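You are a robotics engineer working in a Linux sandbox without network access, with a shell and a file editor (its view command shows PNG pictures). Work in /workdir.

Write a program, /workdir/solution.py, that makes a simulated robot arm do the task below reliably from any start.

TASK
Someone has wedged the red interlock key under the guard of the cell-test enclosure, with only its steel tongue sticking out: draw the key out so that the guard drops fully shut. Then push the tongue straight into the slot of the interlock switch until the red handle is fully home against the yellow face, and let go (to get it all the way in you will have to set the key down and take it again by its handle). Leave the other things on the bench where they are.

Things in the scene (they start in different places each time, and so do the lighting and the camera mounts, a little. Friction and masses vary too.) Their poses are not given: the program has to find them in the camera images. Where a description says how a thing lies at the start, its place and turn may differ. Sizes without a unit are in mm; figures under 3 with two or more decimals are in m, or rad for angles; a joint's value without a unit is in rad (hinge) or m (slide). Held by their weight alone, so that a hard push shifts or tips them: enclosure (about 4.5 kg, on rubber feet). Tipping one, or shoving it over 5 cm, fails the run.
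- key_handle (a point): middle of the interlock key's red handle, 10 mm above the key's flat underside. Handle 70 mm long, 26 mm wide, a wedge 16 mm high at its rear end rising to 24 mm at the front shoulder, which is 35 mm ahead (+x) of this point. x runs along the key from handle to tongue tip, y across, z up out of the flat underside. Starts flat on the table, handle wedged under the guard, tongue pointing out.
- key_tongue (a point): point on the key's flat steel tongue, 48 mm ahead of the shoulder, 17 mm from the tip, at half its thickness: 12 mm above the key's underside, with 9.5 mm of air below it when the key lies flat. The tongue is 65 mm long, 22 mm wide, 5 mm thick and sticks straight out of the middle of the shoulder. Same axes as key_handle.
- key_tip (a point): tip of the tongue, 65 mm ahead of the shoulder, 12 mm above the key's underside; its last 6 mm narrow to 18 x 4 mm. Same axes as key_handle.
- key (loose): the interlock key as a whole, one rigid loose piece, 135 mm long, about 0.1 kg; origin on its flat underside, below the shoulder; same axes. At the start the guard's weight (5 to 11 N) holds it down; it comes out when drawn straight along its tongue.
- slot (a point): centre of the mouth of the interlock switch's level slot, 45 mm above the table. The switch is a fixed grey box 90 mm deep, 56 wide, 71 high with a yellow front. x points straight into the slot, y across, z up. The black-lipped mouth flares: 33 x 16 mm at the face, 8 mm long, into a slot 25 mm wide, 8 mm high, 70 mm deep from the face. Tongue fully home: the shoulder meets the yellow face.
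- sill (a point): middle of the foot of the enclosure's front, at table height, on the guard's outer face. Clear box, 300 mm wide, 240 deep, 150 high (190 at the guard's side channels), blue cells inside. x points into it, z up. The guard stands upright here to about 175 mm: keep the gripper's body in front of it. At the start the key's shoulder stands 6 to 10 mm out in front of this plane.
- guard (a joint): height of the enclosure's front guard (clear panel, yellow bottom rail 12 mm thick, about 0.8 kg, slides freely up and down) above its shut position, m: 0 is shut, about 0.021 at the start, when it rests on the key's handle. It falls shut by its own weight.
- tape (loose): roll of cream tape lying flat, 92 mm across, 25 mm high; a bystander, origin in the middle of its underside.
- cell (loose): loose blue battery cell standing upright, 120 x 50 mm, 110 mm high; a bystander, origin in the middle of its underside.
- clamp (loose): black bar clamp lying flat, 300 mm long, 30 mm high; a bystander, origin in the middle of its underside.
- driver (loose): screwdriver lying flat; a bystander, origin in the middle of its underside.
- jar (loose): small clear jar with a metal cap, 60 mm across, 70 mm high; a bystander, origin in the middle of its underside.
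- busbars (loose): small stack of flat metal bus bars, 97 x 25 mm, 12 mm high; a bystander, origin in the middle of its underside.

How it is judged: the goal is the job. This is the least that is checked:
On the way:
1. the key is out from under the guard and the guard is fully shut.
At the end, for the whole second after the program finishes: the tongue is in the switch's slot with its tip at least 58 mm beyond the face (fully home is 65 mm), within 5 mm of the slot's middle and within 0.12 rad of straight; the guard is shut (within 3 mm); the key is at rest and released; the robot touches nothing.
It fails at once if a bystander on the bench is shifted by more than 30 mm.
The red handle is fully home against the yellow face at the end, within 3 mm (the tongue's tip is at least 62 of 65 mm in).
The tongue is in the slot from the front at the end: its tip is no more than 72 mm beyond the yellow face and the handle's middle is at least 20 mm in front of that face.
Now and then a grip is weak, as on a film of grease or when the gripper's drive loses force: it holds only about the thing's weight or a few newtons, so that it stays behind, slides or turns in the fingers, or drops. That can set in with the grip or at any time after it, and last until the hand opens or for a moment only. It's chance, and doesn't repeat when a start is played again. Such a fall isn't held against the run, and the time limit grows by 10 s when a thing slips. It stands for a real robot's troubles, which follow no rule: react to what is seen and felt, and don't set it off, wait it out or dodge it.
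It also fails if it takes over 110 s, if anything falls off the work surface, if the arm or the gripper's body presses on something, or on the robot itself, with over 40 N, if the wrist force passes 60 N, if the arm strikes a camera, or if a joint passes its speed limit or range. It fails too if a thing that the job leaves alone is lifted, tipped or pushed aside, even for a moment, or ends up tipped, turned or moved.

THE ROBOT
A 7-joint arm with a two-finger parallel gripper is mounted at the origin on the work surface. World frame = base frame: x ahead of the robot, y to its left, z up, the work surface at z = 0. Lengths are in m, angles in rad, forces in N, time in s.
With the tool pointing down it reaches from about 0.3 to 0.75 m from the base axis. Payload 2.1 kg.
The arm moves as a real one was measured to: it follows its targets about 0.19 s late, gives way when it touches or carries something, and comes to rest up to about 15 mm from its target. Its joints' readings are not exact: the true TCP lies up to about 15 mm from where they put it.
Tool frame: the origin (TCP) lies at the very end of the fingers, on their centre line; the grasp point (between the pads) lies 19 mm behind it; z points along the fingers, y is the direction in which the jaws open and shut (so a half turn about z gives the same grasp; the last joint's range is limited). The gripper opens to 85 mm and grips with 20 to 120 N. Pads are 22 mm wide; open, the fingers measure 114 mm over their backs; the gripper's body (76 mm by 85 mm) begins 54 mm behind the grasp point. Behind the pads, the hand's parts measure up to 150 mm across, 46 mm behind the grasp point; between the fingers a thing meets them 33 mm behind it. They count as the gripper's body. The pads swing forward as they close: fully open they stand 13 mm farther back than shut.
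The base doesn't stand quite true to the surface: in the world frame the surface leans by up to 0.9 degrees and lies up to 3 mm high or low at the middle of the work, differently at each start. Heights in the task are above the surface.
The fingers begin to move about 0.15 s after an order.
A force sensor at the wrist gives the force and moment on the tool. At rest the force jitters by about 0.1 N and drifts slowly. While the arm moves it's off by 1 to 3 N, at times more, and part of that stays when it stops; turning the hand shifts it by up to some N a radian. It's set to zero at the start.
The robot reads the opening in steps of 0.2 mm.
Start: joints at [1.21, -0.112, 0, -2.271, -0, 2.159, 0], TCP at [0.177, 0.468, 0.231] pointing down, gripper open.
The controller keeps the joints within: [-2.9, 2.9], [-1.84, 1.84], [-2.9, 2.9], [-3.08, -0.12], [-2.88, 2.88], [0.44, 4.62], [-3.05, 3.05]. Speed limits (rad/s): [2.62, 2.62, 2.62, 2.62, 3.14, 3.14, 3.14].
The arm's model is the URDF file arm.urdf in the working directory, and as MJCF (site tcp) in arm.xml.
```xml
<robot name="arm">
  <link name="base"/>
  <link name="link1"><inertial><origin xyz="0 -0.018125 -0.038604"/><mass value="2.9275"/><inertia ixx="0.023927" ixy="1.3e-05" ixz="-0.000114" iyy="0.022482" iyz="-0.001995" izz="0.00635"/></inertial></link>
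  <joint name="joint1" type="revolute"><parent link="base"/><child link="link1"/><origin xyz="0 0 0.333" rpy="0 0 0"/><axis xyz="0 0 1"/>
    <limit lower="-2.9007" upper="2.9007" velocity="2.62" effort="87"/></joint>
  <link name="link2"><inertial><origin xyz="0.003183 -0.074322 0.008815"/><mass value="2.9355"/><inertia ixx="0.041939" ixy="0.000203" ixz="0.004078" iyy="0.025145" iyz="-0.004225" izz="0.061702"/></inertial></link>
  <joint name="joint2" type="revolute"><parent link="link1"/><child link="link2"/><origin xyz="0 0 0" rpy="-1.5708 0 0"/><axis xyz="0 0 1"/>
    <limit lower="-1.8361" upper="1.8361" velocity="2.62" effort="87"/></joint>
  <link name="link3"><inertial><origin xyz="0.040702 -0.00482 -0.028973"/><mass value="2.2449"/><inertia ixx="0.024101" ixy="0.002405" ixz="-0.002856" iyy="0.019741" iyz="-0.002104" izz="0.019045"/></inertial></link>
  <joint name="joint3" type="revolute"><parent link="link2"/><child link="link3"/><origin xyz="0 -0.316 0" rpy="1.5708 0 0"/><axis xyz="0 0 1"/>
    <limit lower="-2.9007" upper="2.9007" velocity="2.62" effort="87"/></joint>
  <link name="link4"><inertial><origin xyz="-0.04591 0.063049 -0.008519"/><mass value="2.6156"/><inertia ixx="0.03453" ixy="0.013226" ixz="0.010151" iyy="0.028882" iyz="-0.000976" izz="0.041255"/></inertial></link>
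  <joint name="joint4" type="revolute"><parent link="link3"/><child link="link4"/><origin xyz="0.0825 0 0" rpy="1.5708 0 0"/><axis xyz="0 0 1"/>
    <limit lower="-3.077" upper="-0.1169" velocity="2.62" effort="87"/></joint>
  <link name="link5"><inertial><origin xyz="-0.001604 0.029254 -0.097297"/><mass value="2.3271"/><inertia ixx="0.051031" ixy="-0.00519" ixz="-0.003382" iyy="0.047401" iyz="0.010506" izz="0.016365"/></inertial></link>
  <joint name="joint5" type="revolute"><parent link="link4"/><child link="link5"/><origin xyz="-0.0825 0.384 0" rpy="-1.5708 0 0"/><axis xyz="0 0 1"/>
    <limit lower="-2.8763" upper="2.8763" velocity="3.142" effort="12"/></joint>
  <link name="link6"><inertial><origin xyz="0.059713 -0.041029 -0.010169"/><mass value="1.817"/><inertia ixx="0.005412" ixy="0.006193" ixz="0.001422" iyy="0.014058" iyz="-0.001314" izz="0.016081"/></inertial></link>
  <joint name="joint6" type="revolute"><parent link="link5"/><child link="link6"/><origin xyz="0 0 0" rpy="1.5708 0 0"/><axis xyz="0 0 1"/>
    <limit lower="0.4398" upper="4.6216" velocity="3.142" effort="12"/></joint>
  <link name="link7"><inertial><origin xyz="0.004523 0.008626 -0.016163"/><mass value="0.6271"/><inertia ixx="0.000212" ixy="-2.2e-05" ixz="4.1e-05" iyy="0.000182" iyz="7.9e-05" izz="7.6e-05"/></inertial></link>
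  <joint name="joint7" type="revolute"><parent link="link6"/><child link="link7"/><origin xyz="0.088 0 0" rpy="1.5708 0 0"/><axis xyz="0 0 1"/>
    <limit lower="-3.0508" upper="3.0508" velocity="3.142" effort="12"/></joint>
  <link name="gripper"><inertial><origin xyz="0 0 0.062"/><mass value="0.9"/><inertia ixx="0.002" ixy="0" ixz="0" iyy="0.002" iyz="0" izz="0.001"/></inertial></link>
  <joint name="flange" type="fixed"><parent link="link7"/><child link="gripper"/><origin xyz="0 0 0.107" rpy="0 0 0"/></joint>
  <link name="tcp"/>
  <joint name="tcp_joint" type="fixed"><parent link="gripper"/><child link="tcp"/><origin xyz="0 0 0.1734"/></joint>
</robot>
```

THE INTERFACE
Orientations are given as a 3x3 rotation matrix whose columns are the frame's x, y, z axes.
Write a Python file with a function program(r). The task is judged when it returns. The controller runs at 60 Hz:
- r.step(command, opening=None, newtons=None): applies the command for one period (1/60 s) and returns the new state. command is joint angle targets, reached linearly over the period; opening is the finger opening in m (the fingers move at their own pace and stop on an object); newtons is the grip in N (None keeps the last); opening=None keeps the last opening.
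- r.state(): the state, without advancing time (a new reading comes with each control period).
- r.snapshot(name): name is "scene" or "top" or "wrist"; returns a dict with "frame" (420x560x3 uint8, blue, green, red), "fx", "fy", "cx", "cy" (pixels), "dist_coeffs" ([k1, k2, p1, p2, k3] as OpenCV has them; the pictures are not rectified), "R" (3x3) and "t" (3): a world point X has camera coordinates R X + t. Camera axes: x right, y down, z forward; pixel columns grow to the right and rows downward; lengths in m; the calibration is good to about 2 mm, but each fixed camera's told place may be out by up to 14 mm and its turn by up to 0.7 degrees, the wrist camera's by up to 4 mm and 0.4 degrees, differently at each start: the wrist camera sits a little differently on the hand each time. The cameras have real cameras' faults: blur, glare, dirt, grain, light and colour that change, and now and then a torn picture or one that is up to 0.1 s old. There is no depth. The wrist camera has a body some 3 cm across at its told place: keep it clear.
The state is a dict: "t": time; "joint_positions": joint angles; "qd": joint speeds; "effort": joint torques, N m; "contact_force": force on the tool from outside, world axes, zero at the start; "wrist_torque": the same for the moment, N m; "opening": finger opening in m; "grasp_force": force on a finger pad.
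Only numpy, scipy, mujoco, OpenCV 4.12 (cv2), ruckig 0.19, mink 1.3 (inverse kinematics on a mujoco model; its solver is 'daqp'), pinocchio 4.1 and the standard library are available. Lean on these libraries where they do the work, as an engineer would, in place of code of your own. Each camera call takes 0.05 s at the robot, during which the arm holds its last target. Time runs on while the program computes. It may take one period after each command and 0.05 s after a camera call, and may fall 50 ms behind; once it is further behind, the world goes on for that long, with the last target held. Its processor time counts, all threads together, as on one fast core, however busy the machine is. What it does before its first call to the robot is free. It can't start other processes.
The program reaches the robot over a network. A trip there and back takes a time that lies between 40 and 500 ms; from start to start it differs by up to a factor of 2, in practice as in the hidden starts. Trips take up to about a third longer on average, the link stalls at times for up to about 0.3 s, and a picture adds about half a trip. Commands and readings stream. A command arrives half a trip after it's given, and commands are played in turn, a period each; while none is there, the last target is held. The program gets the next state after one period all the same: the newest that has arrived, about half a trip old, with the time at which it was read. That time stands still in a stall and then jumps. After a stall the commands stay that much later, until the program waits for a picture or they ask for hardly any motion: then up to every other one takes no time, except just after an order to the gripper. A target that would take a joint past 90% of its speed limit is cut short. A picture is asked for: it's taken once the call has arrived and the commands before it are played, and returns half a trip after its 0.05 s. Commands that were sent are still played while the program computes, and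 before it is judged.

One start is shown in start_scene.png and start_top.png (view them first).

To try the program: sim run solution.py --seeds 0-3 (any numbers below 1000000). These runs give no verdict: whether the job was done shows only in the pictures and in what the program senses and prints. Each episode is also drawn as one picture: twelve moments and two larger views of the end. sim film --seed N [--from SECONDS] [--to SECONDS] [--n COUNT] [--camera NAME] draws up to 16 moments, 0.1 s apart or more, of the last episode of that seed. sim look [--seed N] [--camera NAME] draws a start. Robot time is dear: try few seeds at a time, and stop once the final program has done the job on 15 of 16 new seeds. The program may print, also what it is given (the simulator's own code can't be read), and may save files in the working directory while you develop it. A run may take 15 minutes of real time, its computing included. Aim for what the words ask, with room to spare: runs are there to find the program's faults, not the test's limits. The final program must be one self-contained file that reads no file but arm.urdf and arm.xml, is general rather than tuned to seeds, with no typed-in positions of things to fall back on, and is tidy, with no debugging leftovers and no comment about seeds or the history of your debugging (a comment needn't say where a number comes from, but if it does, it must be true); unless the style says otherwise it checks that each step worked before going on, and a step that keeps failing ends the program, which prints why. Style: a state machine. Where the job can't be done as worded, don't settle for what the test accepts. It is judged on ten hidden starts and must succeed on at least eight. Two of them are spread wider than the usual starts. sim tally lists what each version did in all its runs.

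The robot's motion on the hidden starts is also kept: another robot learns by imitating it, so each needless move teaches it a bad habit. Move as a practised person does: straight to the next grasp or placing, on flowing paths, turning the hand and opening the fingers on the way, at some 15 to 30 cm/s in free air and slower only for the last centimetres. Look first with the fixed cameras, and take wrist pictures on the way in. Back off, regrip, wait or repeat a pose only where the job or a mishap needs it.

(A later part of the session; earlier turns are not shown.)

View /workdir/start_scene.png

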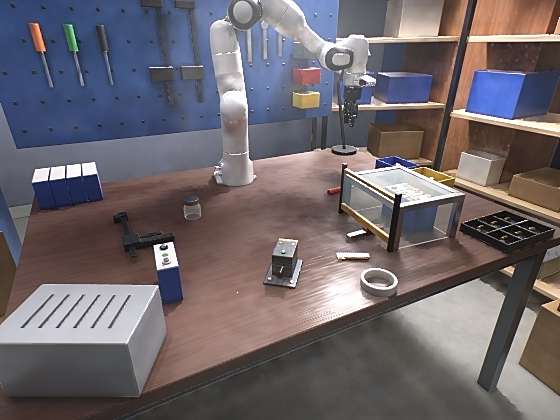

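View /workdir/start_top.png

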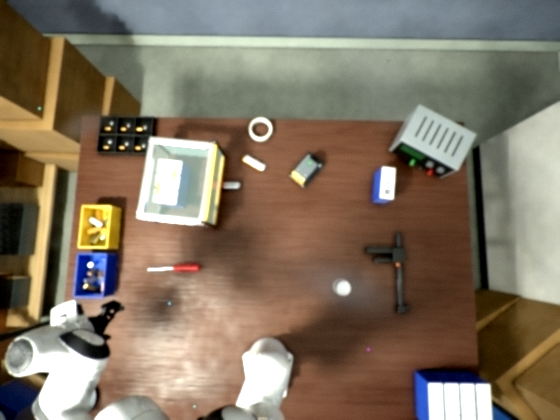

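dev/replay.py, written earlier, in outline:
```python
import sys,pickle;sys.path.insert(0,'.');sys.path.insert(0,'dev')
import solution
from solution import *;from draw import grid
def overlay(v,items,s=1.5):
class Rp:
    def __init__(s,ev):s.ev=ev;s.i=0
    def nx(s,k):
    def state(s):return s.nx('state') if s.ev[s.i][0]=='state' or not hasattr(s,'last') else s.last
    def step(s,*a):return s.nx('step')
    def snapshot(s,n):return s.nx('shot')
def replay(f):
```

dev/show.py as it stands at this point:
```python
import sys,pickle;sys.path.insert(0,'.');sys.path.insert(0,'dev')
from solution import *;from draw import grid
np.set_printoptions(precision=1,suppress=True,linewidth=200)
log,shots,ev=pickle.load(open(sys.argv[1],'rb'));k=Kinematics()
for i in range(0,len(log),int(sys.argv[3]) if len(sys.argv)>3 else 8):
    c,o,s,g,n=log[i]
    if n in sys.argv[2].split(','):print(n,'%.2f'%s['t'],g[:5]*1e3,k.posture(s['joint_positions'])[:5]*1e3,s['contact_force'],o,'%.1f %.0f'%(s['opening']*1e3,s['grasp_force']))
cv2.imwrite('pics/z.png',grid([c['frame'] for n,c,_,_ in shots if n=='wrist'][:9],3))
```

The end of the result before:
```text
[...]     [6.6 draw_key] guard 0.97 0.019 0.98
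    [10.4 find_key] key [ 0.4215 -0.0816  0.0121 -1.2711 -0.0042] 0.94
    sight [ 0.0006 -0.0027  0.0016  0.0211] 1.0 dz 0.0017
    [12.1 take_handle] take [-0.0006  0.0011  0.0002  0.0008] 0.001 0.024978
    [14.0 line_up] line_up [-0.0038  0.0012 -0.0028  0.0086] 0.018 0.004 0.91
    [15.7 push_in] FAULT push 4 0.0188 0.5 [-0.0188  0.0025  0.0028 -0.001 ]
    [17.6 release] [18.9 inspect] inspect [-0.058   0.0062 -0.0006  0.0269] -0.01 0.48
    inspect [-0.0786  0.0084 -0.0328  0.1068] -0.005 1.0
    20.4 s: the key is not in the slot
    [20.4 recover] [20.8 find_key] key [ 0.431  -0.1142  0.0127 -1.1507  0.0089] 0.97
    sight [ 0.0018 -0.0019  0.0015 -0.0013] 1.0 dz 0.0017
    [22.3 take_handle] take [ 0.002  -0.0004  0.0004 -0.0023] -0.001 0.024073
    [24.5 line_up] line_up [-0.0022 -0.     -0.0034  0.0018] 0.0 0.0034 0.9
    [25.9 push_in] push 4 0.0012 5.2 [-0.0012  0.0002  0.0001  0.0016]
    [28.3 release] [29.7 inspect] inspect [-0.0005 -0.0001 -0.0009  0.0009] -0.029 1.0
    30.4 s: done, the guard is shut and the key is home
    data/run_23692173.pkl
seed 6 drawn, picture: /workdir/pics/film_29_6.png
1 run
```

```bash
cd /workdir; python dev/show.py data/run_23599495.pkl take_tongue,draw_key,recover,take_handle,find_key,release 7 | awk '($2>6.9&&$2<8.4)||($2>11.9&&$2<13.6)||($2>22.4&&$2<27.2)||($2>41.8)' | cut -c1-170; python - <<'E'
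import sys;sys.path.insert(0,'dev')
from replay import *
import io,contextlib
with contextlib.redirect_stdout(io.StringIO()):ims=replay('data/run_23599495.pkl')
cv2.imwrite('pics/z.png',cv2.resize(grid(ims,4),None,fx=.55,fy=.55,interpolation=cv2.INTER_AREA))
E
```

View /workdir/pics/z.png

```text
take_tongue 6.96 [  505.9   173.7    13.6 -1547.4    80. ] [  505.5   173.1    18.2 -1548.     81.4] [ 2.  -0.9 -0.6] 0.0 44.0 0
take_tongue 7.08 [  505.9   173.7    13.6 -1547.4    80. ] [  505.5   173.1    14.8 -1548.1    81.3] [ 1.  -1.1 -0.4] 0.0 44.0 0
take_tongue 7.19 [  505.9   173.7    13.6 -1547.4    80. ] [  505.9   173.3    14.6 -1548.2    81.6] [ 1.1 -0.9 -0.3] 0.0 41.6 0
take_tongue 7.32 [  505.9   173.7    13.6 -1547.4    80. ] [  506.2   173.4    14.7 -1548.2    81.8] [ 0.9 -0.8 -0.5] 0.0 23.2 0
draw_key 7.42 [  505.9   172.8    13.6 -1547.4    80. ] [  506.2   173.4    14.7 -1546.3    81.7] [ 0.2 -2.   1.4] 0.0 19.7 59
draw_key 7.53 [  506.1   166.4    13.8 -1547.4    80.2] [  506.2   173.4    14.6 -1545.7    81.7] [-0.8 -2.8  1.5] 0.0 19.7 59
draw_key 7.66 [  506.4   157.2    13.9 -1547.5    80.5] [  506.    173.3    14.4 -1544.5    81.6] [ 0.9 -1.2 -0.1] 0.0 22.1 3
draw_key 7.74 [  506.6   151.     14.1 -1547.5    80.7] [  506.    173.4    14.4 -1544.7    81.7] [ 1.2 -1.1 -0.2] 0.0 22.1 2
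draw_key 7.89 [  506.6   149.1    14.1 -1547.5    80.8] [  506.6   170.6    14.2 -1546.6    80.8] [ 1.   0.2 -0.3] 0.0 22.1 2
recover 8.01 [  506.6   149.1    14.1 -1547.5    80.8] [  506.6   159.8    13.5 -1549.9    78.8] [ 0.2 -0.8 -0. ] 0.044 21.9 1
recover 8.13 [  506.6   149.1    14.1 -1547.5    80.8] [  506.9   146.6    13.8 -1552.7    77.2] [ 1.1 -1.4 -0.1] 0.044 12.9 0
find_key 8.20 [  506.6   149.1    14.2 -1547.5    80.8] [  507.3   142.1    14.3 -1553.5    77.1] [ 0.6 -1.1 -0.1] 0.044 2.2 0
find_key 8.23 [  506.6   149.1    17.9 -1547.5    80.8] [  507.4   140.7    14.5 -1553.5    77.1] [ 0.7 -1.3 -0.1] 0.044 0.2 0
find_key 8.23 [  506.6   149.1    28.7 -1547.5    80.8] [  507.4   140.7    14.5 -1553.5    77.1] [ 0.7 -1.3 -0.1] 0.044 0.2 0
take_tongue 12.03 [  508.4   172.1    15.6 -1522.9    80. ] [  508.2   171.6    16.3 -1522.9    81.5] [ 1.3 -0.6 -0.4] 0.0 39.3 0
take_tongue 12.12 [  508.4   172.1    15.6 -1522.9    80. ] [  508.5   171.7    16.2 -1522.9    81.6] [ 0.9 -0.8  0.5] 0.0 24.4 0
draw_key 12.22 [  508.4   171.6    15.6 -1522.9    80. ] [  508.4   171.6    16.2 -1521.2    81.6] [ 0.1 -1.6  1.4] 0.0 19.5 59
draw_key 12.38 [  508.7   166.1    15.7 -1522.8    80.2] [  508.4   171.6    16.2 -1520.7    81.6] [ 0.1 -1.5  1.2] 0.0 19.5 59
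draw_key 12.47 [  509.1   156.9    15.8 -1522.6    80.5] [  508.4   171.6    16.2 -1520.7    81.6] [ 0.3 -1.5  1.3] 0.0 19.5 59
draw_key 12.61 [  509.6   147.6    15.9 -1522.5    80.7] [  508.4   171.5    16.2 -1520.7    81.5] [0.  0.1 1.2] 0.0 19.5 59
draw_key 12.71 [  510.    138.2    16.  -1522.3    81. ] [  508.8   170.4    16.2 -1519.8    81. ] [-0.2  2.   0.7] 0.0 20.6 32
draw_key 12.82 [  510.5   128.9    16.1 -1522.1    81.3] [  508.8   163.2    15.5 -1520.8    78.7] [ 0.1  1.  -0.4] 0.0 21.0 18
draw_key 12.85 [  510.9   120.     16.2 -1522.     81.5] [  508.9   159.7    15.4 -1521.8    78. ] [ 0.5 -0.2 -0.7] 0.0 21.0 13
draw_key 13.08 [  511.3   111.6    16.2 -1521.9    81.6] [  510.8   135.4    16.1 -1527.7    74.4] [ 1.1 -0.7 -0.5] 0.0 0.0 0
draw_key 13.18 [  511.5   106.     16.3 -1521.4    81.6] [  511.3   127.6    16.5 -1528.     74.1] [ 1.3 -0.7 -0.2] 0.0 0.0 0
draw_key 13.30 [  511.5   104.4    16.4 -1520.6    81.6] [  511.6   121.2    16.9 -1528.8    74. ] [ 1.  -1.2 -0.2] 0.0 0.0 0
recover 13.43 [  511.5   104.4    16.4 -1520.6    81.6] [  511.5   118.2    17.1 -1526.9    73.9] [ 1.2 -0.1 -0.7] 0.044 0.0 0
recover 13.53 [  511.5   104.4    16.4 -1520.6    81.6] [  511.6   114.4    17.3 -1525.1    74.8] [ 1.3 -1.  -0.5] 0.044 0.0 0
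find_key 22.47 [ 415.6 -215.    11.9 -196.5   78.9] [ 415.4 -212.2   12.  -195.2   82.7] [4.7 1.8 0. ] 0.036 34.9 0
find_key 22.57 [ 415.6 -215.    13.3 -196.5   78.9] [ 415.7 -212.3   12.2 -194.8   82.5] [ 4.9  1.6 -0.2] 0.036 36.0 0
find_key 22.67 [ 415.6 -215.    18.3 -196.5   78.9] [ 415.9 -212.2   12.3 -194.6   82.4] [ 4.7  1.5 -0.1] 0.036 36.0 0
find_key 22.80 [ 415.6 -215.    27.2 -196.5   78.9] [ 416.  -212.2   12.4 -194.4   82.4] [ 4.9  1.7 -0.1] 0.036 36.0 0
find_key 22.95 [ 415.5 -215.    37.4 -196.8   78.6] [ 415.9 -212.2   12.5 -194.4   82.6] [ 5.   1.4 -0.3] 0.065 36.0 0
find_key 23.07 [ 414.3 -215.    46.6 -201.    74.5] [ 415.9 -211.8   14.1 -193.8   83.5] [ 4.8  1.3 -0.9] 0.065 36.0 0
find_key 23.17 [ 411.4 -215.    54.2 -211.3   64.2] [ 415.9 -211.8   18.7 -193.    84.4] [ 4.6  1.8 -1.1] 0.065 36.0 0
find_key 23.28 [ 406.9 -215.    60.8 -227.3   48.3] [ 416.  -211.8   27.6 -193.1   85. ] [ 4.5  1.3 -0.1] 0.065 36.0 0
find_key 23.41 [ 401.9 -215.    67.5 -245.1   30.6] [ 416.1 -211.9   38.4 -193.8   84.3] [4.7 1.8 0.6] 0.065 43.1 0
find_key 23.51 [ 397.5 -215.    73.5 -261.1   14.7] [ 415.3 -212.    46.3 -198.4   79.5] [ 5.5  1.8 -0.2] 0.065 57.9 0
find_key 23.65 [ 394.6 -215.    77.4 -271.4    4.4] [ 411.4 -212.3   55.  -211.3   68.4] [ 5.6  1.4 -0.3] 0.065 65.0 0
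find_key 23.77 [ 393.4 -215.    79.  -275.5    0.3] [ 407.8 -212.4   61.2 -226.9   51.6] [ 4.3  1.7 -0. ] 0.065 65.0 0
find_key 23.88 [ 393.3 -215.    79.1 -275.8    0. ] [ 404.8 -212.8   67.5 -241.3   31.2] [4.7 1.8 0.1] 0.065 65.0 0
take_handle 24.54 [ 393.2 -215.    79.  -275.7    0. ] [ 392.9 -213.    77.6 -274.7    6.1] [4.8 1.6 0.3] 0.048 65.0 0
take_handle 24.67 [ 390.5 -214.    77.  -271.1    0. ] [ 392.8 -213.1   77.7 -274.8    6.1] [4.7 1.4 0.4] 0.048 65.0 0
take_handle 24.78 [ 381.9 -211.    70.5 -256.7    0. ] [ 392.8 -213.2   77.7 -274.8    6.1] [4.8 1.5 0.3] 0.048 65.0 0
take_handle 24.88 [ 368.  -206.1   60.1 -233.4    0. ] [ 392.8 -213.2   77.7 -274.8    6.1] [4.9 1.6 0.3] 0.048 65.0 0
take_handle 25.00 [ 353.6 -201.    49.3 -209.2    0. ] [ 392.8 -213.7   77.8 -274.5    4.3] [5.1 1.5 0.1] 0.048 62.6 0
take_handle 25.09 [ 343.9 -197.6   41.9 -192.9    0. ] [ 391.  -213.7   76.4 -272.4    3.8] [5.5 1.2 0.8] 0.048 49.6 0
take_handle 25.25 [ 340.2 -196.3   36.2 -186.8    0. ] [ 379.8 -210.5   66.9 -253.2    4.6] [5.6 1.2 0.9] 0.048 48.0 0
take_handle 25.37 [ 340.  -196.2   30.4 -186.4    0. ] [ 366.4 -204.9   55.9 -232.7    5.9] [ 4.9  0.4 -0.2] 0.048 48.0 0
take_handle 25.47 [ 340.  -196.2   24.4 -186.4    0. ] [ 355.6 -200.7   47.7 -214.3    4.9] [4.3 1.4 0.2] 0.048 48.0 0
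take_handle 25.60 [ 340.  -196.2   18.5 -186.4    0. ] [ 344.8 -197.2   40.3 -195.9    3.1] [ 4.2  1.2 -0. ] 0.048 48.0 0
take_handle 25.72 [ 340.  -196.2   13.1 -186.4    0. ] [ 339.6 -196.6   36.7 -185.     3. ] [ 4.   1.7 -0.4] 0.048 48.0 0
take_handle 25.83 [ 340.  -196.2   11.1 -186.4    0. ] [ 335.9 -194.8   32.6 -164.5   11.4] [5.2 2.4 0. ] 0.048 48.0 0
take_handle 25.91 [ 340.  -196.2   11.1 -186.4    0. ] [ 325.7 -198.5   28.2 -176.8   48.6] [ 4.2  3.9 -0.4] 0.0 48.0 0
take_handle 26.07 [ 340.  -196.2   11.1 -186.4    0. ] [ 317.8 -218.9   22.8 -173.2   67.7] [-2.4  7.  30.6] 0.0 48.0 16
take_handle 26.18 [ 340.  -196.2   11.1 -186.4    0. ] [ 324.3 -222.3   22.2 -173.1   49.4] [-1.7  0.1 22.1] 0.0 48.0 11
take_handle 26.30 [ 340.  -196.2   11.1 -186.4    0. ] [ 333.8 -217.    20.7 -178.7   20.7] [ 0.7 -0.6 17. ] 0.0 48.0 9
take_handle 26.42 [ 340.  -196.2   11.1 -186.4    0. ] [ 339.1 -211.5   19.7 -183.2    3.7] [-0.7  0.9 19.9] 0.0 46.7 10
take_handle 26.53 [ 340.  -196.2   11.1 -186.4    0. ] [ 344.3 -204.    20.6 -186.4   -9.5] [-0.2  2.9 22. ] 0.0 29.9 11
take_handle 26.64 [ 340.  -196.2   11.1 -186.4    0. ] [ 347.7 -198.6   21.1 -186.8  -16.8] [ 1.6 -2.4 19.3] 0.0 13.6 17
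recover 26.77 [ 340.  -196.2   11.1 -186.4    0. ] [ 349.  -200.1   21.3 -188.2  -20.7] [ 1.6  1.1 16.6] 0.044 0.2 8
recover 26.86 [ 340.  -196.2   11.1 -186.4    0. ] [ 349.  -200.2   21.3 -188.6  -20.8] [ 0.8  1.6 18.5] 0.044 0.2 9
find_key 26.98 [ 340.  -196.2   11.1 -186.5    0. ] [ 349.  -200.2   21.3 -188.8  -20.8] [ 0.9  1.5 18.6] 0.044 0.2 9
find_key 27.09 [ 340.  -196.2   12.5 -194.9    0. ] [ 349.  -200.2   21.3 -188.9  -20.8] [ 1.   1.6 18.7] 0.044 0.2 9
release 41.95 [ 438.6 -235.6   46.9 -188.4    6.5] [ 438.6 -235.6   47.  -188.4    6.4] [-0.7  2.6  0.6] 0.05 24.3 60
release 42.05 [ 438.6 -235.6   46.9 -188.4    6.5] [ 438.7 -235.6   47.  -188.4    6.4] [-1.   2.7  0.3] 0.05 24.3 60
release 42.17 [ 438.6 -235.6   46.9 -188.4    6.5] [ 438.6 -235.6   47.  -188.4    6.5] [-1.2  2.8  0.4] 0.05 24.3 60
release 42.28 [ 438.6 -235.6   47.  -188.4    6.5] [ 438.7 -235.6   47.  -188.4    6.4] [-1.1  2.7  0.4] 0.05 24.3 60
release 42.41 [ 437.1 -235.3   50.4 -188.4    6.5] [ 438.6 -235.5   46.9 -188.3    6.6] [ 1.1  1.7 -1.3] 0.05 25.7 14
release 42.52 [ 432.9 -234.5   60.6 -188.4    6.5] [ 438.6 -235.5   46.9 -188.2    6.6] [4.8 1.6 0.2] 0.05 42.5 0
release 42.64 [ 427.6 -233.5   72.9 -189.1    6.5] [ 438.6 -235.5   46.9 -188.2    6.6] [4.8 1.6 0. ] 0.065 50.0 0
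release 42.77 [ 423.2 -232.7   80.9 -197.     6.5] [ 438.4 -235.5   47.2 -188.9    6.9] [ 4.8  1.2 -0.6] 0.065 50.0 0
release 42.88 [ 419.8 -232.2   83.1 -216.5    6.5] [ 437.5 -233.6   51.5 -189.7    4.7] [ 5.2  1.7 -0.2] 0.065 50.0 0
release 43.00 [ 415.4 -231.7   84.3 -246.5    6.5] [ 434.7 -231.3   61.5 -189.1    0.7] [5.3 1.5 0.1] 0.065 50.0 0
release 43.10 [ 410.6 -231.    85.6 -279.7    6.5] [ 431.4 -229.6   71.3 -189.    -1. ] [5.2 1.9 0.6] 0.065 54.7 0
release 43.23 [ 405.8 -230.4   86.9 -312.9    6.5] [ 426.1 -228.5   78.5 -207.1    1.3] [4.5 1.8 0.6] 0.065 65.0 0
release 43.30 [ 401.  -229.7   88.3 -346.     6.5] [ 422.9 -229.8   79.4 -217.2    5.7] [5.1 1.5 0.8] 0.065 65.0 0
release 43.47 [ 396.2 -229.1   89.6 -379.2    6.5] [ 417.2 -229.9   77.  -260.9   14.6] [5.4 1.7 0.2] 0.065 65.0 0
release 43.58 [ 391.3 -228.4   90.9 -412.4    6.5] [ 413.5 -229.1   74.8 -294.7   19.3] [4.4 1.2 0.1] 0.065 65.0 0
release 43.69 [ 386.5 -227.8   92.3 -445.6    6.5] [ 409.2 -228.    73.2 -332.    23.1] [ 5.1  1.2 -0. ] 0.065 65.0 0
release 43.82 [ 381.7 -227.1   93.6 -478.7    6.5] [ 404.  -227.4   73.4 -371.    24.6] [ 4.5  1.3 -0. ] 0.065 65.0 0
release 43.92 [ 377.1 -226.5   94.9 -510.3    6.5] [ 399.3 -227.2   75.4 -403.2   23.6] [ 4.6  0.7 -0.1] 0.065 65.0 0
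release 44.05 [ 373.9 -226.1   95.8 -532.7    6.5] [ 393.5 -227.5   79.3 -438.1   20.6] [ 5.2  0.7 -0.2] 0.065 65.0 0
release 44.15 [ 372.3 -225.9   96.2 -543.5    6.5] [ 388.8 -227.8   83.  -463.3   16.9] [ 3.8  0.6 -0.9] 0.065 65.0 0
release 44.28 [ 372.1 -225.8   96.3 -545.1    6.5] [ 383.4 -228.2   87.9 -491.4   11. ] [4.5 1.6 0.3] 0.065 65.0 0
```

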